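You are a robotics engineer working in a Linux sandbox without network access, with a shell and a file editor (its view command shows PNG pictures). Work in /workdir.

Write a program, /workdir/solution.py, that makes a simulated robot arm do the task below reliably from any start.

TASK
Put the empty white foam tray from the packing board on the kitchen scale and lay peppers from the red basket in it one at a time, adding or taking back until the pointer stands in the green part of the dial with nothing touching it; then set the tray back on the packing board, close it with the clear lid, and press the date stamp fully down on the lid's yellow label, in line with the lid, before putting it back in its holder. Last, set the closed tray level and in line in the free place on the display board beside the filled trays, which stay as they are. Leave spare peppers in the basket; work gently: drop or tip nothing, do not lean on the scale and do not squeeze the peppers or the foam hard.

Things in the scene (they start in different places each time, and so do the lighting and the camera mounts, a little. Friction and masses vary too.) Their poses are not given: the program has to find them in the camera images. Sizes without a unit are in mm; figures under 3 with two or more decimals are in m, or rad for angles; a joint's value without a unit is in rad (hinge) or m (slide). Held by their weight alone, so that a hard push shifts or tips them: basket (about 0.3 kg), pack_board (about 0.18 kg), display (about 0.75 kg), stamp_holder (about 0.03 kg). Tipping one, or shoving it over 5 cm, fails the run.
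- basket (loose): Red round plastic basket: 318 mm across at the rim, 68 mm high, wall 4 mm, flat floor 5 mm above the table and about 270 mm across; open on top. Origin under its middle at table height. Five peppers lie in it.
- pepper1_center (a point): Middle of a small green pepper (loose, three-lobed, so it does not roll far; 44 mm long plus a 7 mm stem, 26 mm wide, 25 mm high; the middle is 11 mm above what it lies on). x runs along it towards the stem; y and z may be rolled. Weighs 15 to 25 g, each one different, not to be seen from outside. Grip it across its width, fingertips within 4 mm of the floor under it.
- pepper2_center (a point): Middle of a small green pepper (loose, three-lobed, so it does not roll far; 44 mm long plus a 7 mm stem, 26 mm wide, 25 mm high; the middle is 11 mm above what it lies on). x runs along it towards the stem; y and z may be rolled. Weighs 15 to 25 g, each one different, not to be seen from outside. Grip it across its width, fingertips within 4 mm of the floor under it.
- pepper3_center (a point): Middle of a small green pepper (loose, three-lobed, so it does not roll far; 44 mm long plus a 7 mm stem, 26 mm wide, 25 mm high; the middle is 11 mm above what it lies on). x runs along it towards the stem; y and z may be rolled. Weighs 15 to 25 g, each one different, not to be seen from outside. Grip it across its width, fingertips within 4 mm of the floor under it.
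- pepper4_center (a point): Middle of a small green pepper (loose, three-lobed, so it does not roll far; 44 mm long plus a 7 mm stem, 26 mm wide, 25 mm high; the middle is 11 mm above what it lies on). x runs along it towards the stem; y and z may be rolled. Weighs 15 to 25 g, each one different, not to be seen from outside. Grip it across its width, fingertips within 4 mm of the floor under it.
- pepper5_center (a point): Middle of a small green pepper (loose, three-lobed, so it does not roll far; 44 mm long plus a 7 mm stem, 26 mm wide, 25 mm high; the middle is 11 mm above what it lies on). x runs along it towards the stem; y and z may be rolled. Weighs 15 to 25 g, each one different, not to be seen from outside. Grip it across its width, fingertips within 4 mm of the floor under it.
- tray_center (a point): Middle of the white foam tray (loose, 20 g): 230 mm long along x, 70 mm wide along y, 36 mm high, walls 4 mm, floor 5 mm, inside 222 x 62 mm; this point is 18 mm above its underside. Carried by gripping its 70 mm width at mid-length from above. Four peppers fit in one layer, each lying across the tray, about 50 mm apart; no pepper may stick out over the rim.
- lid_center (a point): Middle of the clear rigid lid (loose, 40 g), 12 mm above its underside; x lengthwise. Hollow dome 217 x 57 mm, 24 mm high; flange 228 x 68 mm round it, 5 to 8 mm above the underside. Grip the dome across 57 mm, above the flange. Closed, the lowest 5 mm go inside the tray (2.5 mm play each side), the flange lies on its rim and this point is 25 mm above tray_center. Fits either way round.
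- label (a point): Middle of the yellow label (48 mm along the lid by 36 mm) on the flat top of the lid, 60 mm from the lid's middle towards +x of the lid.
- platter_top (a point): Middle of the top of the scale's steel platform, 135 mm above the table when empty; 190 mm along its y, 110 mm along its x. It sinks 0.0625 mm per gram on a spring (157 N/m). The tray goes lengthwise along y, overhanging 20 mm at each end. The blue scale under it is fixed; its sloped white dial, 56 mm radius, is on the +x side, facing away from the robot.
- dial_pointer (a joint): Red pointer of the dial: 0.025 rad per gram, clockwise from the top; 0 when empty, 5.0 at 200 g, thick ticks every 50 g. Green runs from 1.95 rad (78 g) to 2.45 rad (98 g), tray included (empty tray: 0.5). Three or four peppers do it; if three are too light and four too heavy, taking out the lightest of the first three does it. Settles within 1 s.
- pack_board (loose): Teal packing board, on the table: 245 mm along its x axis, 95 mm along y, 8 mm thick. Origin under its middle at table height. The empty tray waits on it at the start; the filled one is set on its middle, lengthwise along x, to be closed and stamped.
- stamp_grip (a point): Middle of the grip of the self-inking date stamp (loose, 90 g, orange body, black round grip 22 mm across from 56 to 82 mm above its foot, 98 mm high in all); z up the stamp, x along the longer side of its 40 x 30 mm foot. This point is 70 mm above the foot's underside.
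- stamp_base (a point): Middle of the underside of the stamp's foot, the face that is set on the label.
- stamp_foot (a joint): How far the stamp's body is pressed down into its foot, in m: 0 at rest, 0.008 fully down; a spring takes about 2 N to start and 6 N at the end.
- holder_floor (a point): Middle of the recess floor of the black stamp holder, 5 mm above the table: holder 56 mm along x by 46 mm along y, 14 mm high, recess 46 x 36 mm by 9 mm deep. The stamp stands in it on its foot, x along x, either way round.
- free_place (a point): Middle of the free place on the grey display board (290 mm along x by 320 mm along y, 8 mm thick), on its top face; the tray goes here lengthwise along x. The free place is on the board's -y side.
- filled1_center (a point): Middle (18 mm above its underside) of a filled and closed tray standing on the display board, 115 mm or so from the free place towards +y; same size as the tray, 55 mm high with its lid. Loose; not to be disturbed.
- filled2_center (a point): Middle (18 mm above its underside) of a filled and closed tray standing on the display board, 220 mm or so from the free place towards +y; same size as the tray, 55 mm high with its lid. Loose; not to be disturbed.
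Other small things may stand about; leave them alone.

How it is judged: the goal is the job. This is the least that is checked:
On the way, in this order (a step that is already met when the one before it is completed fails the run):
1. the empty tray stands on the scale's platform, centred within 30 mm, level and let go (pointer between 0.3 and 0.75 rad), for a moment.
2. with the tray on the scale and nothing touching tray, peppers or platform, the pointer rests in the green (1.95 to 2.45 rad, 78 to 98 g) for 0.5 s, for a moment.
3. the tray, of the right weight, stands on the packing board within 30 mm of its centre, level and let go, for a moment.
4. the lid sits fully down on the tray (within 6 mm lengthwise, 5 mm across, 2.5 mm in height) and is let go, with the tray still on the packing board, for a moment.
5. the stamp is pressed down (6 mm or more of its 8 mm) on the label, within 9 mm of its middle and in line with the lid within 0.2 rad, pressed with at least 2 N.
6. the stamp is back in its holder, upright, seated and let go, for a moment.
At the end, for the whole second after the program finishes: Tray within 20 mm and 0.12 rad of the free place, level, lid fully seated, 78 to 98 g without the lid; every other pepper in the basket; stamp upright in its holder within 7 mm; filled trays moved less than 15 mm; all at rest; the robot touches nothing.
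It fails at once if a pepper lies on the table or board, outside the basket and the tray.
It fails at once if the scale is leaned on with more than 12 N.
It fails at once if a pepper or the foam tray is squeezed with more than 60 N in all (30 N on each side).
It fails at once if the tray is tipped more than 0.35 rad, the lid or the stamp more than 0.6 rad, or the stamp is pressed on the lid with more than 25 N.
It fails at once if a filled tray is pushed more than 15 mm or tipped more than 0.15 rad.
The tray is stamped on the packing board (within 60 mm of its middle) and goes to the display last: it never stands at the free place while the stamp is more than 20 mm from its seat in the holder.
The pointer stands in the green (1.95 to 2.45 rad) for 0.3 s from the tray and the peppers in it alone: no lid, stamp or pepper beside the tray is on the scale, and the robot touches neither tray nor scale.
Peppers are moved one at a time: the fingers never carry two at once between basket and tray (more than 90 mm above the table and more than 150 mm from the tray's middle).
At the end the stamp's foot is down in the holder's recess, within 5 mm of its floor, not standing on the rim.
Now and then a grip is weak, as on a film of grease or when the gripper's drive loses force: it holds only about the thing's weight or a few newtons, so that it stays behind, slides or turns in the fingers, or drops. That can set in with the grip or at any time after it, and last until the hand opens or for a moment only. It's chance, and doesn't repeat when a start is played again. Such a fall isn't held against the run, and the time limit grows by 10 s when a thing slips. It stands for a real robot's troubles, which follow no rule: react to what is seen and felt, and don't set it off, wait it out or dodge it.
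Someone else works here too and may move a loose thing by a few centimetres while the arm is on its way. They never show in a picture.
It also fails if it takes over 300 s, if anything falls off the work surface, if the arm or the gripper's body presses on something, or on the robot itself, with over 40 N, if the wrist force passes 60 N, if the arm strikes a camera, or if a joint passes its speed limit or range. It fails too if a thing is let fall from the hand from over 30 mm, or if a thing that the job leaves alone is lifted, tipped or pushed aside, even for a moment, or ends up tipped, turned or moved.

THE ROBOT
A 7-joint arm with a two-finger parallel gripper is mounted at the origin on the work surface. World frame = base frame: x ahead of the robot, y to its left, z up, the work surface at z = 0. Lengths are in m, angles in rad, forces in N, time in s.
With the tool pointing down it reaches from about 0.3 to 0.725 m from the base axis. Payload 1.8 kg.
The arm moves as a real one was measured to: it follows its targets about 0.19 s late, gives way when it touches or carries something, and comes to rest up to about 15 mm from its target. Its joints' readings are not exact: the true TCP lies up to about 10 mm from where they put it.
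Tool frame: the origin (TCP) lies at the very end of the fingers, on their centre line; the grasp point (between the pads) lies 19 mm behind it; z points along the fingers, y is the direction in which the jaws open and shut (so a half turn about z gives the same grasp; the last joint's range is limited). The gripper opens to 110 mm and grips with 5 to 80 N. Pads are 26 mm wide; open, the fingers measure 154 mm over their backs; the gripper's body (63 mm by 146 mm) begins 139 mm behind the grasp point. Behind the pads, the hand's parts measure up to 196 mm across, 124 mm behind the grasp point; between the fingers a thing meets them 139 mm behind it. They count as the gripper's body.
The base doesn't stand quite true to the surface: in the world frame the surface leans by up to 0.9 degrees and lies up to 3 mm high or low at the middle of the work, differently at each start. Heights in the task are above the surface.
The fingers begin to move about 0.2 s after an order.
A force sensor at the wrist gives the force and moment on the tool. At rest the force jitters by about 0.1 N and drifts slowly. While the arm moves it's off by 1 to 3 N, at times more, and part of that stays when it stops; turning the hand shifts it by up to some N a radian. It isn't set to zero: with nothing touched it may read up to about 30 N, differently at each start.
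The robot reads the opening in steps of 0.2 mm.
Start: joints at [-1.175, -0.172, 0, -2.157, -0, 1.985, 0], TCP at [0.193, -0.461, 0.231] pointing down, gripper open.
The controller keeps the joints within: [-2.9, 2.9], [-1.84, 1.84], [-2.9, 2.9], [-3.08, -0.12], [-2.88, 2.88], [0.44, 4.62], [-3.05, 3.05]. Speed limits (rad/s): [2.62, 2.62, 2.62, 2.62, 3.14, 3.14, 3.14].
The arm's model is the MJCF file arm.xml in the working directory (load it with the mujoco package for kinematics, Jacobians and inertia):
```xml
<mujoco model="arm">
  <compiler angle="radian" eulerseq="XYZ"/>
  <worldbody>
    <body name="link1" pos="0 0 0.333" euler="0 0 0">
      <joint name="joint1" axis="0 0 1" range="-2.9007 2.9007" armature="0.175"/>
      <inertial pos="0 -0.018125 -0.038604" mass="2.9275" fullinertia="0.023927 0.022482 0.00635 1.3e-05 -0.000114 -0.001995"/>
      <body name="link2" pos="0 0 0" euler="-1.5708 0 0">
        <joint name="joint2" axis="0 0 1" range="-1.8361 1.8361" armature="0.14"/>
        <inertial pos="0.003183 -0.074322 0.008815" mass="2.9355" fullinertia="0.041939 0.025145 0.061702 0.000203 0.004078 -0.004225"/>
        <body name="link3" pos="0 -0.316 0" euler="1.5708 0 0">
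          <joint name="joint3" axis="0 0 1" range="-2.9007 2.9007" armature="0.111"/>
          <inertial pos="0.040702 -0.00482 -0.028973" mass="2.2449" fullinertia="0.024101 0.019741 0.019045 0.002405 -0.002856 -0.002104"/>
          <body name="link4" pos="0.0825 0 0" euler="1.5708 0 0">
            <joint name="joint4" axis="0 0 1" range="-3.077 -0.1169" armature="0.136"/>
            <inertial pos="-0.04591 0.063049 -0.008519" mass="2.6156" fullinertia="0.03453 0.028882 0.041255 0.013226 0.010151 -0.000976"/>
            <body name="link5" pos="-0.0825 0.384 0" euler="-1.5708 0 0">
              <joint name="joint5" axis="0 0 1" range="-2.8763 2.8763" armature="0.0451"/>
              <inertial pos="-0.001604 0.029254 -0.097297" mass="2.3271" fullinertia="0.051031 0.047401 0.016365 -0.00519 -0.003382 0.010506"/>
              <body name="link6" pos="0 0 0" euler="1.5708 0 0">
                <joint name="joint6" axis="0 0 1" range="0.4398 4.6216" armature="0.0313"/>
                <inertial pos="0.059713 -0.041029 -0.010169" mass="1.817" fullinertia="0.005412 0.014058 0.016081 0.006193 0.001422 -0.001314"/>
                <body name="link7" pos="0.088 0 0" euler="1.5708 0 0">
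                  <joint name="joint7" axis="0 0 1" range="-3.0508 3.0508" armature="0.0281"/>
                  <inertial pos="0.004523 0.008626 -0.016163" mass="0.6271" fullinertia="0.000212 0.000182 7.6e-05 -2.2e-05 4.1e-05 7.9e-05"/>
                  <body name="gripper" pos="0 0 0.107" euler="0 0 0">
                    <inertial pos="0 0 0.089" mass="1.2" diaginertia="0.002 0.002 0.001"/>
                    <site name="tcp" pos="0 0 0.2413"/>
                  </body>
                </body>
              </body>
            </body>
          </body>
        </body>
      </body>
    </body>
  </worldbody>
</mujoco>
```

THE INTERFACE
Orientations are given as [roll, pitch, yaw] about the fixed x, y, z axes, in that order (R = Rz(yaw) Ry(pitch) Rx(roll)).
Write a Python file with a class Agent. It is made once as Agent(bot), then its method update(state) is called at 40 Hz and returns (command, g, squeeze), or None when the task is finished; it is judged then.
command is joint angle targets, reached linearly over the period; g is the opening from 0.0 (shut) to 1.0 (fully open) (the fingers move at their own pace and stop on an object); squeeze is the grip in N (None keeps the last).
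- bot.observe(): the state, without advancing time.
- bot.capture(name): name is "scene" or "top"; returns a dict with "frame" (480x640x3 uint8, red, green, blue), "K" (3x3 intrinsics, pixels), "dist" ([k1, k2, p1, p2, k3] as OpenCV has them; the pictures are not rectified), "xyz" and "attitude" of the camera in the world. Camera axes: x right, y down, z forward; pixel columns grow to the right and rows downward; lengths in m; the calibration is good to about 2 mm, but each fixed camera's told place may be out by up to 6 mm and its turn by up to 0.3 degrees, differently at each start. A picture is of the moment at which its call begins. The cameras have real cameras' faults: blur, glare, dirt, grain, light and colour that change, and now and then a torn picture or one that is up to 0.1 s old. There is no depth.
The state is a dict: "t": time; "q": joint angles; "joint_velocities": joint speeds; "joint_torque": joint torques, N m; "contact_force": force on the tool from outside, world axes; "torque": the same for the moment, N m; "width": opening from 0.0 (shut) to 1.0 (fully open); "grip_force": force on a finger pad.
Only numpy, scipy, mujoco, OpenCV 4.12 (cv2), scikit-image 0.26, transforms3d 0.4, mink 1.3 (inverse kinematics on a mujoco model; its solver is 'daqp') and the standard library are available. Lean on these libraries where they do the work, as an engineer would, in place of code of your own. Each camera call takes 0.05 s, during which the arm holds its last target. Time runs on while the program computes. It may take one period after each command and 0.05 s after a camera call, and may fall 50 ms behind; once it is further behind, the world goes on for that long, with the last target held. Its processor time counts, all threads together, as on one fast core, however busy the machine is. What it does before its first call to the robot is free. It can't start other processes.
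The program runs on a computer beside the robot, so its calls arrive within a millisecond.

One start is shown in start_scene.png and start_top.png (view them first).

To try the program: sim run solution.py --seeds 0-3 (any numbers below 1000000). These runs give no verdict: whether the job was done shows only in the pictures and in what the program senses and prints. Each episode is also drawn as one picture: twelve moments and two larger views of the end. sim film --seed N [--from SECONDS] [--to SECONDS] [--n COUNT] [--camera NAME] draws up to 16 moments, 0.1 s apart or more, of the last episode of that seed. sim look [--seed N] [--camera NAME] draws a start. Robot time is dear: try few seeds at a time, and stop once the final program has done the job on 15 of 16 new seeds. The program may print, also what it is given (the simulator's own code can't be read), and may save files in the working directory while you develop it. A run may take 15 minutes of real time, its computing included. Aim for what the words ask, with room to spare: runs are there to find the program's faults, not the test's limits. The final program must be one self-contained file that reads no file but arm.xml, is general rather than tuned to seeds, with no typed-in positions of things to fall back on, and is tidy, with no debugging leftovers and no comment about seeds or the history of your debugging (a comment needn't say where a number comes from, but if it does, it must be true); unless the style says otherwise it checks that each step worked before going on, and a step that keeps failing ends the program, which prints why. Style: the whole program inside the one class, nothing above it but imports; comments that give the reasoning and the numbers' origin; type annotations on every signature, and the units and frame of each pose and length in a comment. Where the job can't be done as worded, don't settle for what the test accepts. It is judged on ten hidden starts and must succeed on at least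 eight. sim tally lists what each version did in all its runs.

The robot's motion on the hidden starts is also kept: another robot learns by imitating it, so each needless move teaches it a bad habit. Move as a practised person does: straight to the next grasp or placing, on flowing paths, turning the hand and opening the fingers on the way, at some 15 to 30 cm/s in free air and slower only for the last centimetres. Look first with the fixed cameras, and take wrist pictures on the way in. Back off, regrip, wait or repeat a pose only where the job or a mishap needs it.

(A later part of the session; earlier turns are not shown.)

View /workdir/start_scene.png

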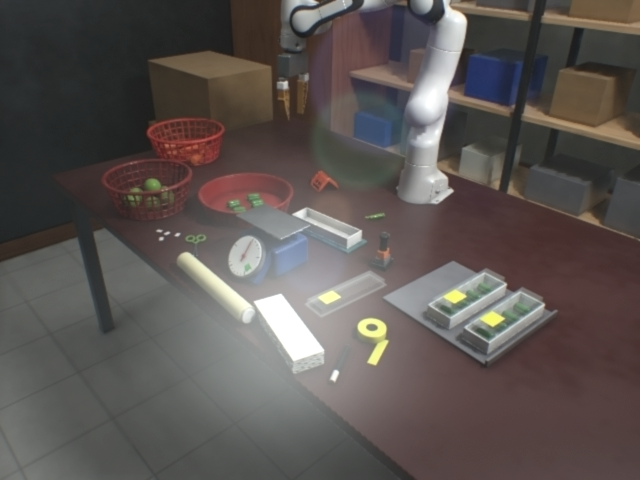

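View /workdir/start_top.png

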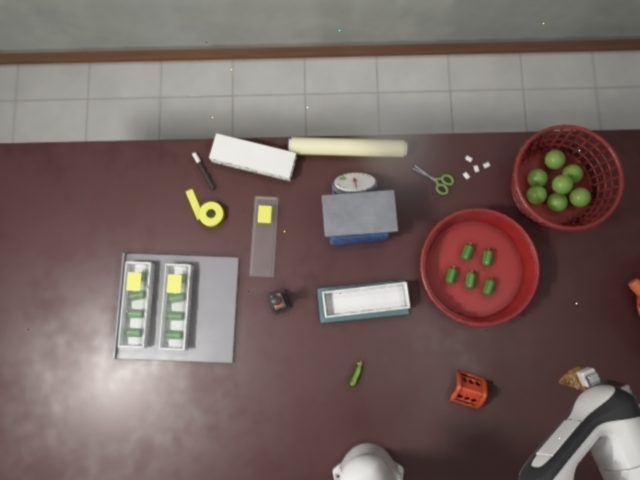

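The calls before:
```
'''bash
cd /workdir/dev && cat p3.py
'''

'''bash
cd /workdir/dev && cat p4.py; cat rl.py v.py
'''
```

```text
    # ------------------------------------------------------------------ geometry

    @staticmethod
    def turn(vector: Any) -> ndarray:
        """Rotation matrix of a rotation vector (rad)."""
        return cv2.Rodrigues(np.asarray(vector, float))[0]

    @staticmethod
    def nearest(angle: float, reference: float, period: float = np.pi) -> float:
        """The angle plus whole periods that is nearest the reference (all rad)."""
        return angle - period * round((angle - reference) / period)

    def compose(self, pose: ndarray, local: Any) -> ndarray:
        """Pose of `local`, [x, y, z, yaw] in the upright frame at `pose`."""
        return pose + np.r_[self.turn([0, 0, pose[3]]) @ np.asarray(local[:3]), local[3]]

    def relative(self, pose: ndarray, other: ndarray) -> ndarray:
        """The pose `other` as [x, y, z, yaw] in the upright frame at `pose`."""
        step = other - pose
        return np.r_[step[:3] @ self.turn([0, 0, pose[3]]), step[3]]

    @staticmethod
    def apart(a: ndarray, b: ndarray) -> float:
        """Horizontal distance (m) between two poses."""
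        return float(np.hypot(*(a[:2] - b[:2])))

    def table_frame(self) -> tuple[ndarray, ndarray]:
        """Origin (m) and axes of the table frame in the world frame."""
        roll, pitch, height = self.calibration[self.TABLE]
        axes = self.turn([roll, pitch, 0])
        return self.PIVOT - axes @ self.PIVOT + [0, 0, height], axes

    def camera_frame(self, camera: str) -> tuple[ndarray, ndarray]:
        """Calibrated position (m) and axes of a camera in the table frame."""
        position, axes, _ = self.cameras[camera]
        error = self.calibration[self.CAMERA[camera]]
        origin, table = self.table_frame()
        return (position + error[:3] - origin) @ table, table.T @ self.turn(error[3:]) @ axes

    def tool_frame(self, q: ndarray) -> tuple[ndarray, ndarray, ndarray]:
        """Calibrated position (m), axes and Jacobian of the tool, table frame, at readings q."""
        self.data.qpos[:] = q + self.calibration[self.JOINTS]
        mujoco.mj_kinematics(self.model, self.data)
        mujoco.mj_comPos(self.model, self.data)
        linear, angular = np.zeros((2, 3, 7))
        mujoco.mj_jacSite(self.model, self.data, linear, angular, 0)
        origin, table = self.table_frame()
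        return ((self.data.site_xpos[0] - origin) @ table,
                table.T @ self.data.site_xmat[0].reshape(3, 3),
                np.vstack([table.T @ linear, table.T @ angular]))

    def tool_pose(self, q: ndarray | None = None) -> ndarray:
        """Pose of the tool at readings q (rad), by default the present ones."""
        q = self.state["q"] if q is None else q
        position, axes, _ = self.tool_frame(q)
        yaw = self.nearest(np.arctan2(axes[1, 0], axes[0, 0]), q[0] - q[6], 2 * np.pi)
        return np.r_[position, yaw]

    def project(self, camera: str, points: ndarray) -> ndarray:
        """Pixels (column, row) of points (m, table frame)."""
        eye, axes = self.camera_frame(camera)
        rays = (points - eye) @ (axes @ self.cameras[camera][2].T)
        return rays[..., :2] / rays[..., 2:]

    # ------------------------------------------------------------------ shapes

    @staticmethod
    def line(a: Any, b: Any, piece: float = 0.016) -> ndarray:
        """Edge pieces, about `piece` m long, from a to b (m, own frame)."""
        a, b = np.array(a), np.array(b)
        count = max(2, round(np.linalg.norm(b - a) / piece))
        step = (b - a) / (count + 0.4)  # keeps off the corners, which blur rounds
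        return np.array([[a + (i + 0.7) * step, step / 2] for i in range(count)])

    def outline(self, length: float, width: float, z: float, x: float = 0.0) -> ndarray:
        """Edge pieces of a level rectangle whose middle is at (x, 0, z) (m, own frame)."""
        corners = [(x + i * length / 2, j * width / 2, z)
                   for i, j in ((1, 1), (-1, 1), (-1, -1), (1, -1))]
        return np.vstack([self.line(corners[i - 1], corners[i]) for i in range(4)])

    def uprights(self, length: float, width: float, bottom: float, top: float) -> ndarray:
        """Edge pieces of the four upright edges of a centred box (m, own frame)."""
        return np.vstack([self.line((x, y, bottom), (x, y, top))
                          for x in (-length / 2, length / 2) for y in (-width / 2, width / 2)])

    @staticmethod
    def circle(radius: float, z: float, count: int) -> ndarray:
        """Edge pieces of a circle round the z axis (m, own frame)."""
        half = np.pi * radius / count
        return np.array([[(radius * np.cos(a), radius * np.sin(a), z),
                          (-half * np.sin(a), half * np.cos(a), 0)]
                         for a in np.linspace(0, 2 * np.pi, count, endpoint=False)])

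    @staticmethod
    def box(length: float, width: float, bottom: float, top: float) -> tuple:
        """Low and high corner of a centred box (m, own frame)."""
        return (-length / 2, -width / 2, bottom), (length / 2, width / 2, top)

    def make_shapes(self) -> dict[str, Shape]:
        """The things' shapes (m, own frames), sized as in the task unless noted."""
        label = self.outline(0.048, 0.036, self.LID_HEIGHT, self.LABEL_OFFSET)
        # The height of the stamp's foot and the sizes of its body and knob are fitted to pictures.
        foot, body = (0.040, 0.030, 0, 0.0265), (0.036, 0.025, 0.0265, 0.050)
        posts = [(0.011, 0.050, 0.085), (0.0135, 0.085, 0.095)]
        holder, seated = (0.056, 0.046, 0, 0.014), np.array([0, 0, self.FLOOR, self.FLOOR])
        return {
            "display": self.Shape(self.outline(0.290, 0.320, self.BOARD_TOP)),
            "basket": self.Shape(self.circle(0.159, 0.068, 60)),
            "scale": self.Shape(self.outline(0.110, 0.190, self.PLATTER_TOP),
                                [self.box(0.110, 0.190, 0, self.PLATTER_TOP)]),
            "board": self.Shape(self.outline(0.245, 0.095, self.BOARD_TOP)),
            "tray": self.stack([(0.230, 0.070, 0, self.TRAY_HEIGHT)], []),
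            # The label counts twice: its edges are far sharper than those of clear plastic.
            "lid": self.Shape(np.vstack([self.outline(0.228, 0.068, 0.0065), label, label]),
                              [self.box(0.217, 0.057, 0, self.LID_HEIGHT)],
                              [self.outline(0.217, 0.057, self.LID_HEIGHT)]),
            "label": self.Shape(self.outline(0.048, 0.036, 0)),
            "stamp": self.stack([foot, body], posts),
            "holder": self.stack([holder], []),
            # The stamp standing in its holder.
            "stand": self.stack([holder, foot + seated + [0, 0, 0.009, 0], body + seated],
                                list(posts + seated[1:])),
        }

    def stack(self, blocks: list, posts: list) -> Shape:
        """Shape of centred blocks (length, width, bottom, top; m), lowest first, under posts."""
        sides = [self.uprights(*block) for block in blocks] + [self.outline(*blocks[0][:3])]
        return self.Shape(np.vstack([self.outline(x, y, top) for x, y, _, top in blocks]),
                          [self.box(*block) for block in blocks], sides, posts)

    def hand_shape(self, picture: Picture) -> Shape:
        """The hand as it was in a picture; sizes (m, tool frame) are fitted to pictures of it."""
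        if picture.camera == "top":
            # From above only the wrist's dark, slanting cap shows; joint 7 does not turn it.
            cap = self.circle(1, 0, 24) @ np.array([[0.0337, 0, 0.0088], [0, 0.0333, 0], [0, 0, 0]])
            cap[:, 0] += [0.0015, 0, -0.4184]
            return self.Shape(cap @ self.turn([0, 0, picture.q[6]]))
        body = 0.0469, 0.144, -0.230, -0.160
        mount = 0.0274, 0.0288, -0.1468, -0.1226  # the white block at the root of each finger
        block = np.vstack([self.outline(*mount[:2], z) for z in mount[2:]] + [self.uprights(*mount)])
        half, tip, taper = 0.013, 0.0028, 0.427  # a finger's half width, tip thickness, and its slope
        edges, solids = [self.outline(*body[:2], body[3]), self.uprights(*body)], [self.box(*body)]
        for side in (-1, 1):
            pad = side * (picture.opening / 2 + 0.0006)
            place = np.array([0, pad + side * 0.0266, 0])
            edges += [block + [place, 0 * place], self.line((-half, pad, -0.0013), (half, pad, -0.0013))]
            solids.append(self.box(*mount) + place)
            for x in (-half, half):  # the pad's long edges, and those of the finger's back
                edges += [self.line((x, pad, 0), (x, pad, -0.115)),
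                          self.line((x, pad + side * tip, 0), (x, pad + side * (tip + taper * 0.07), -0.07))]
            for height in (0.001, 0.015, 0.03, 0.05, 0.07):  # the wedge, as steps
                near, far = sorted((pad, pad + side * (tip + taper * height)))
                solids.append(((-half, near, -0.12), (half, far, -height)))
        return self.Shape(np.vstack(edges), solids)

    # ------------------------------------------------------------------ pictures

    def capture(self, camera: str, frames: int = 1) -> Picture:
        """Take a picture; of three or more frames the median is used, which drops a torn one."""
        state = self.bot.observe()
        shots = [self.bot.capture(camera) for _ in range(frames)]
        intrinsics, distortion = np.array(shots[0]["K"]), np.array(shots[0]["dist"])
        self.cameras[camera] = np.array(shots[0]["xyz"]), euler2mat(*shots[0]["attitude"]), intrinsics
        stack = np.array([shot["frame"] for shot in shots])
        pixels = stack.sum(0, dtype=np.float32)
        if frames > 2:
            pixels -= stack.min(0) + stack.max(0).astype(np.float32)
            frames -= 2
        pixels = cv2.GaussianBlur(pixels / frames, (0, 0), 0.5)
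        if distortion.any():
            pixels = cv2.undistort(pixels, intrinsics, distortion)
        steps = np.linalg.norm(pixels[162:400:4, ::4] - pixels[160:398:4, ::4], axis=2) / 2
        return self.Picture(camera, pixels, state["q"], state["width"] * self.STROKE,
                            0.5 + 2 * float(np.median(steps)))

    def capture_both(self, frames: int = 1) -> list[Picture]:
        """A top picture and a scene picture, in that order."""
        return [self.capture("top", frames), self.capture("scene", frames)]

    @staticmethod
    def sample(image: ndarray, at: ndarray, method: int = cv2.INTER_LINEAR) -> ndarray:
        """The image's values on a two-dimensional array of pixels (column, row)."""
        return cv2.remap(image, at.astype(np.float32), None, method)

    def edge_directions(self, picture: Picture) -> ndarray:
        """Cosine and sine of twice the gradient's direction, fading out where it is only grain.

        Any clear edge counts the same, whatever its colours, so exposure matters little.
        """
        if picture.directions is None:
            dx, dy = (cv2.Sobel(picture.pixels, -1, i, 1 - i, scale=1 / 8) for i in (1, 0))
            xx, yy, xy = (cv2.transform(a * b, np.ones((1, 3))) for a, b in ((dx, dx), (dy, dy), (dx, dy)))
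            power = xx + yy
            scale = 0.5 * power + 0.7 * cv2.blur(power, (5, 5)) + picture.grain ** 2
            picture.directions = cv2.merge([(xx - yy) / scale, 2 * xy / scale])
        return picture.directions

    @staticmethod
    def behind(points: ndarray, eye: ndarray, solids: list, origin: ndarray, axes: ndarray,
               margin: float) -> ndarray:
        """Which points (m) are hidden from the eye by boxes grown by `margin` (m)."""
        if not solids:
            return np.zeros(len(points), bool)
        starts, rays = (points - origin) @ axes, (eye - points) @ axes + 1e-12
        corners = np.array(solids) + [[-margin], [margin]]
        low, high = ((corners[:, i, None] - starts) / rays for i in (0, 1))
        enter, leave = np.minimum(low, high).max(2), np.maximum(low, high).min(2)
        return (leave > np.maximum(enter, 0)).any(0)

    def hidden(self, picture: Picture, points: ndarray, name: str) -> ndarray:
        """Which points (m) of the thing `name` are hidden by the robot or by another thing."""
        eye, _ = self.camera_frame(picture.camera)
        tip, axes, _ = self.tool_frame(picture.q)
        # The arm as a chain of balls (middle, radius; m), sized to cover it in pictures.
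        shoulder, elbow, wrist = self.data.xpos[[2, 4, 5]]
        _, across, along = self.data.xmat[5].reshape(3, 3).T
        chains = [(shoulder, elbow, 0.11), (wrist - 0.38 * along, wrist - 0.2 * along, 0.08),
                  (wrist - 0.2 * along + 0.06 * across, wrist + 0.08 * across, 0.07),
                  (wrist + 0.04 * across, wrist - 0.01 * across, 0.07)]
        if name != "hand":
            chains += [(tip + axes @ [0, 0, -0.26], tip + axes @ [0, 0, -0.41], 0.058),
                       (tip + axes @ [0.03, 0.03, -0.27], tip + axes @ [0.05, 0.05, -0.27], 0.042)]
        balls = np.vstack([np.linspace(np.r_[a, r], np.r_[b, r], 5) for a, b, r in chains])
        rays, offsets = points - eye, balls[:, :3] - eye
        ranges = np.linalg.norm(rays, axis=1, keepdims=True)
        depths = rays @ offsets.T / ranges
        covered = (((offsets ** 2).sum(1) - depths ** 2 < balls[:, 3] ** 2) & (depths < ranges)).any(1)
        if name != "hand":
            pad = picture.opening / 2
            hand = [self.box(0.063, 0.150, -0.24, -0.158)]
            for thickness, end in ((0.012, 0), (0.024, -0.025), (0.040, -0.055)):
                hand += [((-0.012, pad, -0.158), (0.012, pad + thickness, end)),
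                         ((-0.012, -pad - thickness, -0.158), (0.012, -pad, end))]
            covered |= self.behind(points, eye, hand, tip, axes, 0.003)
            if self.held:
                pose = self.compose(self.tool_pose(picture.q), self.held.offset)
                solid = self.box(*self.GRIPS[self.held.kind].size, 0, self.height_of(self.held.kind))
                covered |= self.behind(points, eye, [solid], pose[:3], self.turn([0, 0, pose[3]]), 0.003)
        for other in ("scale", "tray", "stand"):
            if self.standing(other) and other != name and (name, other) not in self.NESTED:
                pose = self.poses[other]
                covered |= self.behind(points, eye, self.shapes[other].solids, pose[:3],
                                       self.turn([0, 0, pose[3]]), 0.004)
        return covered

    def visible_edges(self, picture: Picture, name: str, origin: ndarray, axes: ndarray,
                      alone: bool = False) -> tuple[ndarray, ndarray, ndarray]:
        """A thing's edge pieces that the camera can see, ignoring other things if `alone`.

        Returns their middles (m, table frame), and middles and half extents in pixels.
        """
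        shape = self.hand_shape(picture) if name == "hand" else self.shapes[name]
        eye, _ = self.camera_frame(picture.camera)
        edges = [shape.edges] + (shape.sides if picture.camera == "scene" else [])
        for radius, bottom, top in shape.posts:  # a cylinder's outline depends on the viewpoint
            x, y, _ = (eye - origin) @ axes
            x, y = np.array([-y, x]) * radius / np.hypot(x, y)
            edges += [self.line((s * x, s * y, bottom), (s * x, s * y, top), 0.008) for s in (-1, 1)]
        edges = np.vstack(edges) @ axes.T
        points = edges[:, 0] + origin
        middles = self.project(picture.camera, points)
        halves = self.project(picture.camera, points + edges[:, 1]) - middles
        seen = ~self.behind(points, eye, shape.solids, origin, axes, -0.0003)
        seen &= np.linalg.norm(halves, axis=1) > 0.6  # an edge seen end on has no direction
        if not alone:
            seen &= ~self.hidden(picture, points, name)
        return points[seen], middles[seen], halves[seen]

    @staticmethod
    def edge_signature(halves: ndarray) -> ndarray:
        """What edge_directions shows on edges that run along `halves` (pixels)."""
        angle = 2 * np.arctan2(halves[:, 0], -halves[:, 1])
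        return np.c_[np.cos(angle), np.sin(angle)]

    @staticmethod
    def grid(middle: ndarray, counts: Any, step: float) -> ndarray:
        """Level grid of points (m), `counts` steps of `step` m to each side of `middle`."""
        cells = np.mgrid[-counts[0]:counts[0] + 1, -counts[1]:counts[1] + 1, 0:1]
        return middle[:3] + step * np.moveaxis(cells[..., 0], 0, 2)

    def search(self, pictures: list[Picture], name: str, around: ndarray, span: Any, yaws: ndarray,
               taken: tuple = (), alone: bool = False) -> Generator[None, None, list[ndarray]]:
        """The three likeliest poses of a shape within `span` (m along x, y) of the pose `around`."""
        step = 0.003  # m, about a pixel
        counts = np.ceil(np.broadcast_to(span, 2) / step).astype(int)
        edges = self.shapes[name].edges[:, 0]
        plane = around[:3] + [0, 0, np.median(edges[:, 2])]
        border = int((np.linalg.norm(edges[:, :2], axis=1).max() + 2.5 * np.ptp(edges[:, 2])) / step) + 4
        flats = [cv2.split(self.sample(self.edge_directions(picture),
                                       self.project(picture.camera, self.grid(plane, counts + border, step))))
                 for picture in pictures]
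        places = self.grid(around, counts, step)
        best, best_yaw = np.full((2, *places.shape[:2]), -1, np.float32)
        for index, yaw in enumerate(yaws):
            if index % 3 == 2 and self.moving():
                yield
            scores, total = np.zeros_like(best), 4
            for picture, (cosine, sine) in zip(pictures, flats):
                points, _, halves = self.visible_edges(picture, name, around[:3], self.turn([0, 0, yaw]), alone)
                eye, _ = self.camera_frame(picture.camera)
                points = eye + (points - eye) * (plane[2] - eye[2]) / (points[:, 2:] - eye[2])
                cells = np.rint((points - plane)[:, :2] / step).astype(int) + border
                for (i, j), (a, b) in zip(cells.clip(0, 2 * border), self.edge_signature(halves).tolist()):
                    window = np.s_[i:i + scores.shape[0], j:j + scores.shape[1]]
                    scores += a * cosine[window] + b * sine[window]
                total += len(points)
            best_yaw[scores > best * total] = yaw
            best = np.maximum(best, scores / total)
        best[~self.allowed(places, taken)] = -1
        return [np.r_[places[peak], best_yaw[peak]] for peak in self.peaks(best, 3, 12)]

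    @staticmethod
    def peaks(scores: ndarray, count: int, gap: int) -> list[tuple]:
        """The indices of the `count` highest scores that lie `gap` cells or more apart."""
        peaks = []
        for _ in range(count):
            _, _, _, (column, row) = cv2.minMaxLoc(scores)
            peaks.append((row, column))
            scores = cv2.circle(scores.copy(), (column, row), gap, -2, cv2.FILLED)
        return peaks

    def outside(self, places: ndarray, taken: Any) -> ndarray:
        """Which places (m) lie outside all the areas taken: (pose, half length, half width in m)."""
        outside = np.ones(places.shape[:-1], bool)
        for pose, length, width in taken:
            local = np.abs((places - pose[:3]) @ self.turn([0, 0, pose[3]]))
            outside &= (local[..., 0] > length) | (local[..., 1] > width)
        return outside

    def allowed(self, places: ndarray, taken: Any) -> ndarray:
        """Which places (m) are within the arm's reach, or nearly, and outside the areas taken."""
        distance = np.linalg.norm(places[..., :2], axis=-1)
        return (distance > 0.27) & (distance < 0.76) & self.outside(places, taken)

    def shift_scores(self, picture: Picture, middles: ndarray, halves: ndarray,
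                     radius: int) -> tuple[ndarray, ndarray]:
        """All shifts up to `radius` (pixels), and how well each lays edge pieces on the picture."""
        shifts = np.mgrid[-radius:radius + 1, -radius:radius + 1].reshape(2, -1).T
        signature = self.edge_signature(halves)
        # Rare directions count extra, or a long thing could slide lengthwise unnoticed.
        weights = ((signature @ signature.T > 0.8).sum(1) + 2) ** -0.5
        scores = (self.sample(self.edge_directions(picture), middles + shifts[:, None]) * signature).sum(2) @ weights
        return shifts, cv2.GaussianBlur(scores.reshape(2 * radius + 1, -1), (0, 0), 0.8).ravel()

    def measure_edges(self, picture: Picture, middles: ndarray, halves: ndarray, normals: ndarray,
                      reach: float) -> tuple[ndarray, ndarray, ndarray]:
        """Find the edge nearest each piece, within about `reach` pixels along its normal.

        Returns the offsets (pixels), their trust (0 to 1) and which side is brighter (-1 to 1).
        """
        offsets = np.arange(-4, 4.01, 0.25)
        at = (middles[:, None, None] + offsets[:, None, None] * normals[:, None, None]
              + np.linspace(-0.8, 0.8, 5)[:, None] * halves[:, None, None])
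        profiles = self.sample(picture.pixels, at.reshape(len(at), -1, 2), cv2.INTER_CUBIC)
        profiles = profiles.reshape(len(at), len(offsets), 5, 3).mean(2)
        slopes, offsets = (profiles[:, 6:] - profiles[:, :-6]) / 1.5, offsets[4:-4]
        strength = np.linalg.norm(slopes, axis=2)
        left, middle, right = strength[:, :-2], strength[:, 1:-1], strength[:, 2:]
        peaks = middle * ((middle > left) & (middle >= right))
        pick = np.arange(len(at)), (peaks * np.exp(-0.5 * (offsets / reach) ** 2)).argmax(1)
        fine = 0.125 * (right - left)[pick] / np.maximum((2 * middle - left - right)[pick], 1e-6)
        trust = peaks[pick] ** 2 / (peaks[pick] ** 2 + picture.grain ** 2)
        brighter = slopes[:, 1:-1].sum(2)[pick] / (np.sqrt(3) * middle[pick] + 1e-6)
        return offsets[pick[1]] + fine.clip(-0.25, 0.25), trust, brighter

    def fit(self, pictures: list[Picture], name: str, pose: ndarray, learn: bool = False,
            slack: int = 0, freedom: Any = (0.01, 0.01, 0.0001, 0.2)) -> Fit:
        """Fit a shape to the pictures' edges, starting within `slack` + 2 pixels of it.

        `freedom` is the prior spread of the pose (m, rad). The calibration is adjusted along
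        with the pose, and kept if `learn` is set and the fit is good. For the name "hand" the
        joint readings give the place, and `pose` is only a small shift added to it.
        """
        size, start = len(self.calibration), self.calibration.copy()
        # Unknowns: calibration, pose, and per picture three errors common to all its edges
        # (pixels): a shift in column and row, and how far bright areas bleed into dark ones.
        # From the side, thin rims and lit walls mislead, so the top view has the say on a pose.
        shifts = [0.15 if learn or picture.camera == "top" else 0.5 for picture in pictures]
        spreads = np.r_[np.ones(size), freedom, np.ravel([(shift, shift, 0.4) for shift in shifts])]
        prior = np.diag(spreads ** -2.0)
        prior[:size, :size] = self.information
        change, found = np.zeros(len(spreads)), pose
        for reach in (2.0, 1.2, 0.8):
            rows, misses, trusts = [], [], []
            for index, picture in enumerate(pictures):
                origin, axes = found[:3], self.turn([0, 0, found[3]])
                if name == "hand":
                    tip, axes, jacobian = self.tool_frame(picture.q)
                    origin = origin + tip
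                points, middles, halves = self.visible_edges(picture, name, origin, axes)
                if len(points) < 4:
                    continue
                normals = halves[:, ::-1] * [-1, 1] / np.linalg.norm(halves, axis=1, keepdims=True)
                shift = np.zeros(2)
                if slack:
                    shifts, scores = self.shift_scores(picture, middles, halves, slack)
                    shift = shifts[scores.argmax()]
                offsets, trust, brighter = self.measure_edges(picture, middles + shift, halves, normals, reach)
                # How many pixels each edge moves along its normal per m that its point moves.
                nudged = self.project(picture.camera, points[:, None] + 1e-4 * np.eye(3))
                gain = ((nudged - middles[:, None]) * normals[:, None]).sum(2) / 1e-4
                row = np.zeros((len(points), len(spreads)))
                eye, _ = self.camera_frame(picture.camera)
                row[:, self.CAMERA[picture.camera]] = -np.c_[gain, np.cross(points - eye, gain)]
                twist = np.c_[gain, np.cross(points - origin, gain)]
                if name == "hand":
                    row[:, self.JOINTS] = twist @ jacobian
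                else:
                    row[:, self.TABLE] = np.c_[np.cross(points - self.PIVOT, gain)[:, :2], gain[:, 2]]
                row[:, size:size + 4] = twist[:, [0, 1, 2, 5]]
                misses.append(offsets + normals @ shift + row @ change)
                row[:, size + 4 + 3 * index:size + 7 + 3 * index] = np.c_[normals, brighter]
                rows.append(row)
                trusts.append(trust)
            if not rows:
                self.calibration = start
                return self.Fit(pose, 0.0)
            rows, misses, trusts = np.vstack(rows), np.concatenate(misses), np.concatenate(trusts)
            weights = trusts
            for tolerance in (1.5 * reach, reach, 0.7 * reach, 0.7 * reach):  # pixels, Cauchy loss
                weighted = rows.T * weights / 0.3 ** 2  # an edge is good to about 0.3 pixels
                normal = prior + weighted @ rows
                change = np.linalg.solve(normal, weighted @ misses)
                weights = trusts / (1 + ((misses - rows @ change) / tolerance) ** 2)
            self.calibration, found, slack = start + change[:size], pose + change[size:size + 4], 0
        result = self.Fit(found, float(weights.mean()))
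        learnt, self.calibration = self.calibration, start
        if learn and result.support > self.FOUND:
            self.recalibrate(learnt, np.linalg.inv(np.linalg.inv(normal)[:size, :size]))
        return result

    def recalibrate(self, calibration: ndarray, information: ndarray) -> None:
        """Adopt a better calibration while at rest; noted poses keep their place in the top picture."""
        old_eye, old_axes = self.camera_frame("top")
        self.calibration, self.information = calibration, information
        eye, axes = self.camera_frame("top")
        turn = axes @ old_axes.T
        noted = [(pose, self.shapes[name].edges[0, 0, 2]) for name, pose in self.poses.items()]
        for pose, height in noted + [(pose, 0.0) for pose in self.spares + self.strays]:
            point = pose[:3] + [0, 0, height]
            ray = turn @ (point - old_eye)
            pose[:2] = (eye + ray * (point[2] - eye[2]) / ray[2])[:2]
            pose[3] += turn[1, 0]
        self.halt()
```

```text
    def faces(self, name: str) -> list[ndarray]:
        """Corners (m, own frame) of each face of a stacked shape, in the order to paint them."""
        faces = []
        for (_, _, bottom), (x, y, top) in self.shapes[name].solids:
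            ring = [(x, y), (-x, y), (-x, -y), (x, -y)]
            faces += [np.array([(*a, bottom), (*b, bottom), (*b, top), (*a, top)])
                      for a, b in zip(ring, ring[1:] + ring[:1])]
            faces.append(np.c_[ring, [top] * 4])
        for radius, *ends in self.shapes[name].posts:
            faces.append(np.vstack([self.circle(radius, z, 12)[:, 0] for z in ends]))
        return faces

    def fit_faces(self, pictures: list[Picture], name: str, pose: ndarray, any_yaw: bool) -> Fit:
        """Fit the stamp or its holder, starting within a centimetre and, unless `any_yaw`, 0.3 rad.

        Their edges lie only a pixel or two apart, too close to measure singly. So the faces are
        painted, each in whatever colour suits best, and the painting is compared with the picture.
        """
        faces = self.faces(name)
        corners, breaks = np.vstack(faces), np.cumsum([len(face) for face in faces])[:-1]
        views = []
        for picture in pictures:
            at = self.project(picture.camera, corners @ self.turn([0, 0, pose[3]]).T + pose[:3])
            low, high = at.min(0).astype(int) - 6, at.max(0).astype(int) + 8
            pixels = np.mgrid[low[0]:high[0], low[1]:high[1]].T
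            eye, axes = self.camera_frame(picture.camera)
            rays = np.insert(pixels.reshape(-1, 2), 2, 1, 1) @ np.linalg.inv(self.cameras[picture.camera][2]).T
            seen = ~self.hidden(picture, eye + rays @ axes.T * ((pose[:3] - eye) @ axes[:, 2]), name)
            if seen.mean() > 0.4:
                views.append((picture, low, high - low, seen, self.sample(picture.pixels, pixels).reshape(-1, 3)[seen]))

        def misfit(step: ndarray) -> float:
            """Misfit of the pose moved by `step` (x, y in m, yaw in rad)."""
            points = corners @ self.turn([0, 0, pose[3] + step[2]]).T + pose[:3] + [*step[:2], 0]
            total = 0.0
            for picture, low, size, seen, colours in views:
                canvas, count = np.zeros(4 * size[::-1], np.uint8), 0  # four times as fine
                at = (self.project(picture.camera, points) - low) * 4 + 1.5
                for face in np.split((at * 16).astype(np.int32), breaks):
                    if len(face) > 4 or cv2.contourArea(face, True) < 0:  # it faces the camera
                        count += 1
                        cv2.fillConvexPoly(canvas, cv2.convexHull(face), count, shift=4)
                cover = np.eye(count + 1, dtype=np.float32)[canvas]
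                cover = cv2.resize(cover, size, interpolation=cv2.INTER_AREA)
                cover = cv2.GaussianBlur(cover, (5, 5), self.BLUR).reshape(len(seen), -1)[seen]
                # Each colour is drawn towards its face's mean, lest a sliver take a wild one.
                sums = cover.T @ colours
                palette = np.linalg.solve(cover.T @ cover + np.eye(count + 1),
                                          sums + sums / (cover.sum(0)[:, None] + 1e-6))
                errors = ((colours - cover @ palette) ** 2).sum(1)
                total += np.log(np.sqrt(errors + picture.grain ** 2).mean())
            return total

        starts = [np.zeros(3)]
        if any_yaw:  # length and width differ little, so the best yaw is also tried a quarter turn round
            best = min(np.outer(np.arange(-4, 4), [0, 0, np.pi / 8]), key=misfit)
            starts = [best, best + [0, 0, np.pi / 2]]
        simplex = np.vstack([np.zeros(3), np.diag([0.004, 0.004, 0.2])])
        tries = [minimize(misfit, start, method="Nelder-Mead",
                          options={"initial_simplex": start + simplex, "maxfev": 45}) for start in starts]
        pose = pose + np.insert(min(tries, key=attrgetter("fun")).x, 2, 0)
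        return self.Fit(pose, self.fit(pictures, name, pose, freedom=self.EXACT).support)

    # ------------------------------------------------------------------ peppers and dial

    @staticmethod
    def greenness(pixels: ndarray) -> ndarray:
        """How far green exceeds both other colours, as a share of the brightness (-1 to 1)."""
        green, other = pixels[..., 1], np.maximum(pixels[..., 0], pixels[..., 2])
        return (green - other) / (green + other + 10)

    def find_peppers(self, picture: Picture, around: ndarray, span: Any) -> list[ndarray]:
        """Poses of the peppers at the height of `around` and within `span` (m along x, y) of it.

        The yaw points towards the stem.
        """
        step = 0.002  # m
        counts = np.ceil(np.broadcast_to(span, 2) / step).astype(int) + 16
        points = self.grid(around + [0, 0, 0.013, 0], counts, step)  # halfway up a pepper
        colours = self.sample(picture.pixels, self.project(picture.camera, points))
        green = cv2.GaussianBlur(self.greenness(colours), (0, 0), 1.0)
        eligible = cv2.blur(green, (5, 5)) > 0.02
        # Measured against the surroundings, so that red, white and steel grounds all serve.
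        relief = cv2.morphologyEx(green, cv2.MORPH_TOPHAT, np.ones((27, 27)))
        patch, yaws = self.grid(np.zeros(3), (16, 16), step), np.arange(0, np.pi, np.pi / 8)
        scores = np.array([cv2.matchTemplate(relief, self.pepper_cover(patch @ self.turn([0, 0, yaw]))
                                             .astype(np.float32), cv2.TM_CCOEFF_NORMED) for yaw in yaws])
        inner = np.s_[16:-16, 16:-16]
        scores *= eligible[inner]
        peppers = []
        while scores.max() > 0.5:
            index, i, j = np.unravel_index(scores.argmax(), scores.shape)
            window = np.s_[max(i - 4, 0):i + 37, max(j - 4, 0):j + 37]
            pose = np.r_[points[inner][i, j, :2], around[2], yaws[index]]
            local = np.abs((points[inner] - pose[:3]) @ self.turn([0, 0, pose[3]]))
            scores[:, (local[..., 0] < 0.034) & (local[..., 1] < 0.022)] = 0
            peppers.append(self.face_stem(picture, self.fit_pepper(points[window], relief[window], pose)))
        return peppers

    @staticmethod
    def pepper_cover(points: ndarray) -> ndarray:
        """How far (0 to 1) a pepper covers points (m, own frame) in a picture from above."""
        # A rectangle of 44 x 26 mm, its corners rounded by 9 mm, blurred as the camera does.
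        beyond = np.maximum(abs(points[..., :2]) - [0.013, 0.004], 0)
        return expit((0.009 - np.linalg.norm(beyond, axis=-1)) / 0.0025)

    def face_stem(self, picture: Picture, pose: ndarray) -> ndarray:
        """A pepper's pose turned to point at its stem, which shows as a thin bright line.

        A stem in the pepper's own shadow does not show; the far end is then taken for it.
        """
        yaw = self.nearest(pose[3], 0)
        local = np.array([[(end * x, y + side, 0.011) for side in (-0.006, 0, 0.006)]
                          for end in (1, -1) for y in (-0.002, 0, 0.002) for x in (0.025, 0.027, 0.029)])
        at = self.project(picture.camera, local @ self.turn([0, 0, yaw]).T + pose[:3])
        brightness = self.sample(picture.pixels, at, cv2.INTER_CUBIC).sum(2)
        far, near = (brightness @ [-1, 2, -1]).reshape(2, 3, 3).mean(2).max(1) / brightness.mean()
        return np.r_[pose[:3], yaw + np.pi * (near > max(far, 0) + 0.1)]

    def fit_pepper(self, points: ndarray, relief: ndarray, pose: ndarray) -> ndarray:
        """Refine a pepper's pose on the greenness `relief` seen at `points` (m)."""
        local = (points - pose[:3]) @ self.turn([0, 0, pose[3]])
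        near = (abs(local[..., 0]) < 0.036) & (abs(local[..., 1]) < 0.020)
        local, relief = local[near], relief[near]

        def explain(step: ndarray) -> tuple[ndarray, ndarray]:
            """Residuals and the parts' strengths after a step (x, y in m, own frame; yaw in rad)."""
            cover = self.pepper_cover((local - [*step[:2], 0]) @ self.turn([0, 0, step[2]]))
            return self.regress([cover, np.ones(len(local))], relief)

        step, _, _ = self.optimise(explain, [0.003, 0.003, 0.2])
        return self.compose(pose, np.insert(step, 2, 0))

    @staticmethod
    def regress(parts: list[ndarray], values: ndarray) -> tuple[ndarray, ndarray]:
        """Residuals and weights of the mix of `parts` that comes nearest to `values`."""
        design = np.array(parts).T
        weights = np.linalg.lstsq(design, values, rcond=1e-6)[0]
        return values - design @ weights, weights

    @staticmethod
    def optimise(explain: Callable, scales: Any) -> tuple[ndarray, ndarray, ndarray]:
        """Minimise the residuals of `explain`; returns the unknowns, its weights and their spread."""

        def residuals(unknowns: ndarray) -> ndarray:
            """The residuals alone."""
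            return explain(unknowns)[0]

        best = least_squares(residuals, np.zeros(len(scales)), x_scale=scales, ftol=1e-3, max_nfev=8)
        variance = np.linalg.inv(best.jac.T @ best.jac + 1e-9 * np.eye(len(best.x))).diagonal()
        return best.x, explain(best.x)[1], np.sqrt(abs(variance)) * best.fun.std()

    def read_pointer(self, picture: Picture) -> tuple[float, float]:
        """The weight that the dial shows in one picture and its standard error (both g)."""
        scale = self.poses["scale"]
        axes = self.turn([0, 0, scale[3]])
        hub = scale[:3] + axes @ self.DIAL_HUB
        # The dial's up and right, as seen from in front of it.
        face = np.array([[-np.sin(self.DIAL_LEAN), 0, np.cos(self.DIAL_LEAN)], [0, 1, 0]]) @ axes.T
        if self.hidden(picture, hub + 0.04 * np.vstack([face, -face]), "scale").any():
            return 0.0, np.inf
        middle = self.project(picture.camera, hub)
        to_pixels = (self.project(picture.camera, hub + 0.001 * face) - middle) / 0.001
        pixels = np.mgrid[-22:23, -22:23].reshape(2, -1).T + np.rint(middle).astype(int)
        pixels = pixels[np.linalg.norm((pixels - middle) @ np.linalg.inv(to_pixels), axis=1) < 0.042]
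        offsets = pixels - middle  # the face inside its ring of ticks
        red, green, _ = picture.pixels[pixels[:, 1], pixels[:, 0]].T
        # The green field dims the picture too; its shape is taken from the first look.
        empty = self.first[picture.camera].pixels[pixels[:, 1], pixels[:, 0]]
        up, right = (offsets @ np.linalg.inv(to_pixels)).T
        sector = (abs(np.arctan2(right, up) - np.mean(self.GREEN) * self.DIAL_GAIN) < 0.7) & (np.hypot(up, right) > 0.016)
        ground = [np.ones(len(up)), up, right, up * right, up ** 2, right ** 2,
                  *((empty - np.median(empty, 0))[:, :2].T * sector)]

        angles = np.arange(-0.3, 4.0, 0.05)
        spokes = np.c_[np.cos(angles), np.sin(angles)][:, None] * np.linspace(0.013, 0.034, 8)[:, None]
        colours = self.sample(picture.pixels, middle + spokes @ to_pixels)
        rough = angles[(0.5 * colours[..., 0] - colours[..., 1]).mean(1).argmax()]  # the reddest spoke

        def explain(unknowns: ndarray) -> tuple[ndarray, ndarray]:
            """Residuals and strengths for a turn of the pointer (rad) and a shift of the hub (pixels)."""
            way = np.array([np.cos(rough + unknowns[0]), np.sin(rough + unknowns[0])]) @ to_pixels
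            at = offsets - unknowns[1:]
            along = at @ way / (way @ way)  # m from the hub
            needle, tail = (np.exp(-0.5 * ((at - along.clip(*ends)[:, None] * way) ** 2).sum(1) / self.BLUR ** 2)
                            for ends in ((0, 0.05), (-0.010, 0)))
            boss = np.exp(-0.25 * (at ** 2).sum(1) / self.BLUR ** 2)
            return self.regress([needle, needle * (along - 0.02), tail, boss] + ground, green)

        unknowns, strengths, spread = self.optimise(explain, [0.1, 1, 1])
        if strengths[0] > -0.04 * np.median(green) or np.hypot(*unknowns[1:]) > 2:
            return 0.0, np.inf
        return (rough + unknowns[0]) / self.DIAL_GAIN, spread[0] / self.DIAL_GAIN

    # ------------------------------------------------------------------ finding things

    def taken(self, *names: str) -> list:
        """The areas that these things cover, as `search` takes them."""
        return [(self.poses[name], *abs(self.shapes[name].edges[:, 0, :2]).max(0)) for name in names]

    def find(self, pictures: list[Picture], name: str, heights: list[float], taken: list,
             slack: int = 2) -> Generator[None, None, ndarray]:
        """Find a thing anywhere within reach, its underside at one of `heights` (m).

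        The top picture, which comes first, proposes places, and both pictures judge them.
        """
        radius = np.linalg.norm(self.shapes[name].edges[:, 0, :2], axis=1).max()
        period = {"basket": 0.01, "lid": 2 * np.pi}.get(name, np.pi)
        yaws = np.arange(-period / 2, period / 2, 0.007 / radius)  # the corners move 7 mm a step
        fits = []
        for height in heights:
            candidates = yield from self.search(pictures[:1], name, self.AREA + [0, 0, height, 0],
                                                self.AREA_SPAN, yaws, taken, True)
            fits += [self.fit(pictures, name, pose, slack=slack) for pose in candidates]
        best = max(fits, key=attrgetter("support"))
        if best.support < self.FOUND:
            raise self.Mishap(f"the {name} cannot be found")
        return best.pose

    def find_stamp(self, pictures: list[Picture], name: str, around: ndarray, span: Any,
                   taken: Any = ()) -> Generator[None, None, Fit]:
        """Find the stamp within `span` (m along x, y) of the pose `around`.

        Orange spots in the scene picture, which comes last, propose places; edges judge them.
        """
        red, green, blue = cv2.split(pictures[-1].pixels)
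        orange = np.minimum(red - green, 2 * (green - blue)).clip(0) / np.sqrt(red + 20)
        places = self.grid(around, (np.broadcast_to(span, 2) / 0.003).astype(int), 0.003)
        orange = self.sample(cv2.GaussianBlur(orange, (0, 0), 3), self.project("scene", places + [0, 0, 0.041]))
        if len(pictures) > 1:  # unlike other orange things, it is mostly black from above
            red = cv2.blur(pictures[0].pixels[..., 0], (15, 15))
            orange /= (self.sample(red, self.project("top", places + [0, 0, 0.041])) + 5) ** 2
        fits = []
        for peak in self.peaks(orange * self.allowed(places, taken), 5, 35):
            poses = yield from self.search(pictures, name, np.r_[places[peak], 0], 0.02, np.arange(0, np.pi, 0.2))
            fits.append(self.fit(pictures, name, poses[0], freedom=self.EXACT))
        return self.fit_faces(pictures, name, max(fits, key=attrgetter("support")).pose, True)

    def survey(self) -> Generator:
        """Find everything before moving, and reconcile the cameras and the table."""
        pictures = self.capture_both(4)
        self.first = {picture.camera: picture for picture in pictures}
        freedom = (0.01, 0.01, 0.0007, 0.2)  # lighting makes things look up to 1 mm high or low
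        for name in ("display", "scale", "basket", "lid", "tray"):
            slack = 3 if self.poses else 8  # pixels by which the cameras may still disagree
            height = self.BOARD_TOP * (name == "tray")
            pose = yield from self.find(pictures, name, [height], self.taken(*self.poses), slack)
            self.poses[name] = pose
            self.fit(pictures, name, pose, True, slack, freedom)
        under = self.poses["tray"] * [1, 1, 0, 1]
        boards = yield from self.search(pictures, "board", under, 0.03, under[3] + np.arange(-0.3, 0.3, 0.04))
        self.poses["board"] = boards[0]
        self.fit(pictures, "board", boards[0], True, 0, freedom)
        self.fit(pictures[1:], "hand", np.zeros(4), True, 7, self.EXACT)
        for name, pose in self.poses.items():  # once more, under the final calibration
            self.poses[name] = self.fit(pictures, name, pose, slack=2).pose
        stand = yield from self.find_stamp(pictures, "stand", self.AREA, self.AREA_SPAN, self.taken(*self.poses))
        self.poses["stand"], self.lid_home = stand.pose, self.poses["lid"].copy()
        # Rectangles look the same half a turn round. But the dial faces away from the robot, and
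        # the display's free side is the one with less to see on it.
        scale, display = self.poses["scale"], self.poses["display"]
        scale[3] = self.nearest(scale[3], np.arctan2(scale[1], scale[0]))
        side = self.grid(np.array(self.TRAY_PLACES["display"]), (30, 8), 0.004) @ self.turn([0, 0, display[3]]).T
        busy = [sum(self.sample(picture.pixels, self.project(picture.camera, display[:3] + points)).std((0, 1)).sum()
                    for picture in pictures) for points in (side, side * [-1, -1, 1])]
        display[3] += np.pi * (busy[0] > busy[1])
        self.look_in_basket(pictures[0])

    def in_place(self, name: str, pictures: list[Picture]) -> bool:
        """A quick check that a thing's edges fit best where it is noted to be."""
        pose = self.poses[name]
        for picture in pictures:
            _, middles, halves = self.visible_edges(picture, name, pose[:3], self.turn([0, 0, pose[3]]))
            if len(middles) >= 8:
                shifts, scores = self.shift_scores(picture, middles, halves, 14)
                # In logged pictures this ratio was over 0.95, and mostly under 0.9 if 18 mm off.
                if scores[abs(shifts).max(1) <= 1].max() < 0.93 * scores.max():
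                    return False
        return True

    def relocate(self, name: str, pictures: list[Picture]) -> Generator:
        """Find a thing within 6 cm and 0.4 rad of its noted pose."""
        pose = self.poses[name]
        if not self.in_place(name, pictures):
            yaws = pose[3] + (np.zeros(1) if name == "basket" else np.arange(-0.4, 0.41, 0.05))
            pose = (yield from self.search(pictures, name, pose, 0.06, yaws))[0]
        if name in ("stand", "stamp", "holder"):
            seen = self.fit_faces(pictures, name, pose, False)
        else:
            seen = self.fit(pictures, name, pose, slack=2)
        if seen.support < self.FOUND * (0.5 if name == "holder" else 1):  # black on dark red shows poorly
            raise self.Mishap(f"the {name} is not where it was")
        self.poses[name] = seen.pose

    def in_full_view(self, picture: Picture, pepper: ndarray) -> bool:
        """Whether nothing hides any part of a pepper at a pose."""
        return not self.hidden(picture, pepper[:3] + self.circle(0.025, 0.013, 6)[:, 0], "pepper").any()

    def look_in_basket(self, top: Picture) -> None:
        """Update the spare peppers' poses; those that the arm hides keep their last."""
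        floor = self.poses["basket"] + [0, 0, self.FLOOR, 0]
        seen = [pose for pose in self.find_peppers(top, floor, 0.135)
                if self.apart(pose, floor) < 0.14 and self.in_full_view(top, pose)]
        self.spares = seen + [pose for pose in self.spares if not self.in_full_view(top, pose)
                              and all(self.apart(pose, other) > 0.02 for other in seen)]
from v import *
def rload(s):
    d=pickle.load(open(f'/workdir/data/r{s}/log.pkl','rb'))
    for i,p in enumerate(d['PICS']): p['fn']=f'/workdir/data/r{s}/{i}'
    return d
def pic(a,p,state=True):
    sh=[dict(x,frame=cv2.imread(f"{p['fn']}_{j}.png")) for j,x in enumerate(p['shots'])]
    a.bot=Bot({'st':p['st'],p['cam']:sh}); a.state=p['st']
    if state: a.calibration=p['cal'].copy(); a.poses={k:v.copy() for k,v in p['poses'].items()}; a.spares=list(p['spares']); a.held=p['held'] and a.Held(*p['held'],0,0,0,0)
    return a.capture(p['cam'],len(sh))
def agent(d):
    P=d['PICS']; a=V({'st':P[0]['st'],**{p['cam']:[dict(x,frame=cv2.imread(f"{p['fn']}_{j}.png")) for j,x in enumerate(p['shots'])] for p in P[:2]}}); survey(a); return a
def ends(seeds):
    I=[]
    for s in seeds:
        d=rload(s); a=V({'st':d['PICS'][0]['st']})
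        for p in d['PICS'][-2:]: I.append(overlay(a,pic(a,p),[],[.55,.05,.06],400,230,2))
    save('/tmp/b.png',tile(I,2))
from u import *
import time
src=open('p1.py').read()+open('p5.py').read()+open('p6.py').read()+open('p3.py').read()+open('p4.py').read()
exec(src)
class Bot:
    def __init__(s,d): s.d=d; s.i={'top':0,'scene':0}
    def observe(s): return s.d['st'][-1] if isinstance(s.d['st'],list) else s.d['st']
    def capture(s,c): s.i[c]+=1; return s.d[c][(s.i[c]-1)%len(s.d[c])]
class V(Agent):
    def __init__(s,d):
        s.bot=Bot(d); s.model=m; s.data=mujoco.MjData(m); s.calibration=s.USUAL.copy(); s.information=np.diag(s.PRIOR**-2.); s.cameras={}; s.poses={}; s.spares=[]; s.strays=[]; s.held=None; s.shapes=s.make_shapes(); s.state=s.bot.observe()
    def halt(s): pass
    def moving(s): return False
def run(g):
    try:
        while 1: next(g)
    except StopIteration as e: return e.value
def overlay(a,pic,items,c,w,h,k,gain=True):
    u=a.project(pic.camera,np.array(c,float)).astype(int); x,y=np.clip(u[0]-w//2,0,640-w),np.clip(u[1]-h//2,0,480-h)
    im=crop(pic.pixels,x,y,w,h,k); lo,hi=np.percentile(im,[.5,99.5]); im=np.clip((im-lo)/(hi-lo),0,1)**.7*255; im=np.ascontiguousarray(im.astype(np.uint8))
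    for n,p in items:
        o,R=(a.tool_frame(pic.q)[:2]) if n=='hand' else (p[:3],a.turn([0,0,p[3]]))
        _,M,H=a.visible_edges(pic,n,o,R)
        for mm,hh in zip(M,H):
            f=lambda v:tuple((((v-[x,y]+.5)*k-.5)*16).astype(int).tolist())
            cv2.line(im,f(mm-hh*.5),f(mm+hh*.5),(0,255,255),1,cv2.LINE_AA,4)
    return im
def survey(a):
    run(a.survey()); return a.first['top'],a.first['scene'],0
if __name__=='__main__':
    I=[];S=[];P=pickle.load(open('stampP.pkl','rb'))
    for s in range(16):
        a=V(load(s)); t=time.process_time(); top,sc,out=survey(a); print(s,round(time.process_time()-t,2),*[a.poses[k][[0,1,3]] for k in a.poses],a.calibration[12:]*1e3)
        F=[]
        for y in(.01,.115):
            d=a.poses['display']; p=run(a.search([top],'tray',a.compose(d,[0,y,.008,0]),.02,d[3]+np.arange(-.1,.1,.02),(),True))[0]; F.append(a.relative(d,p)[:2])
        t=time.process_time(); r=[a.read_pointer(p) for p in(top,sc)]; t1=time.process_time(); a.look_in_basket(top); t2=time.process_time()
        print('    stamp',a.poses['stand']-P[s],'dial',np.ravel(r),'pep',np.array([a.nearest(p[3],0,2*np.pi) for p in a.spares]),*F,round(t1-t,3),round(t2-t1,3))
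```

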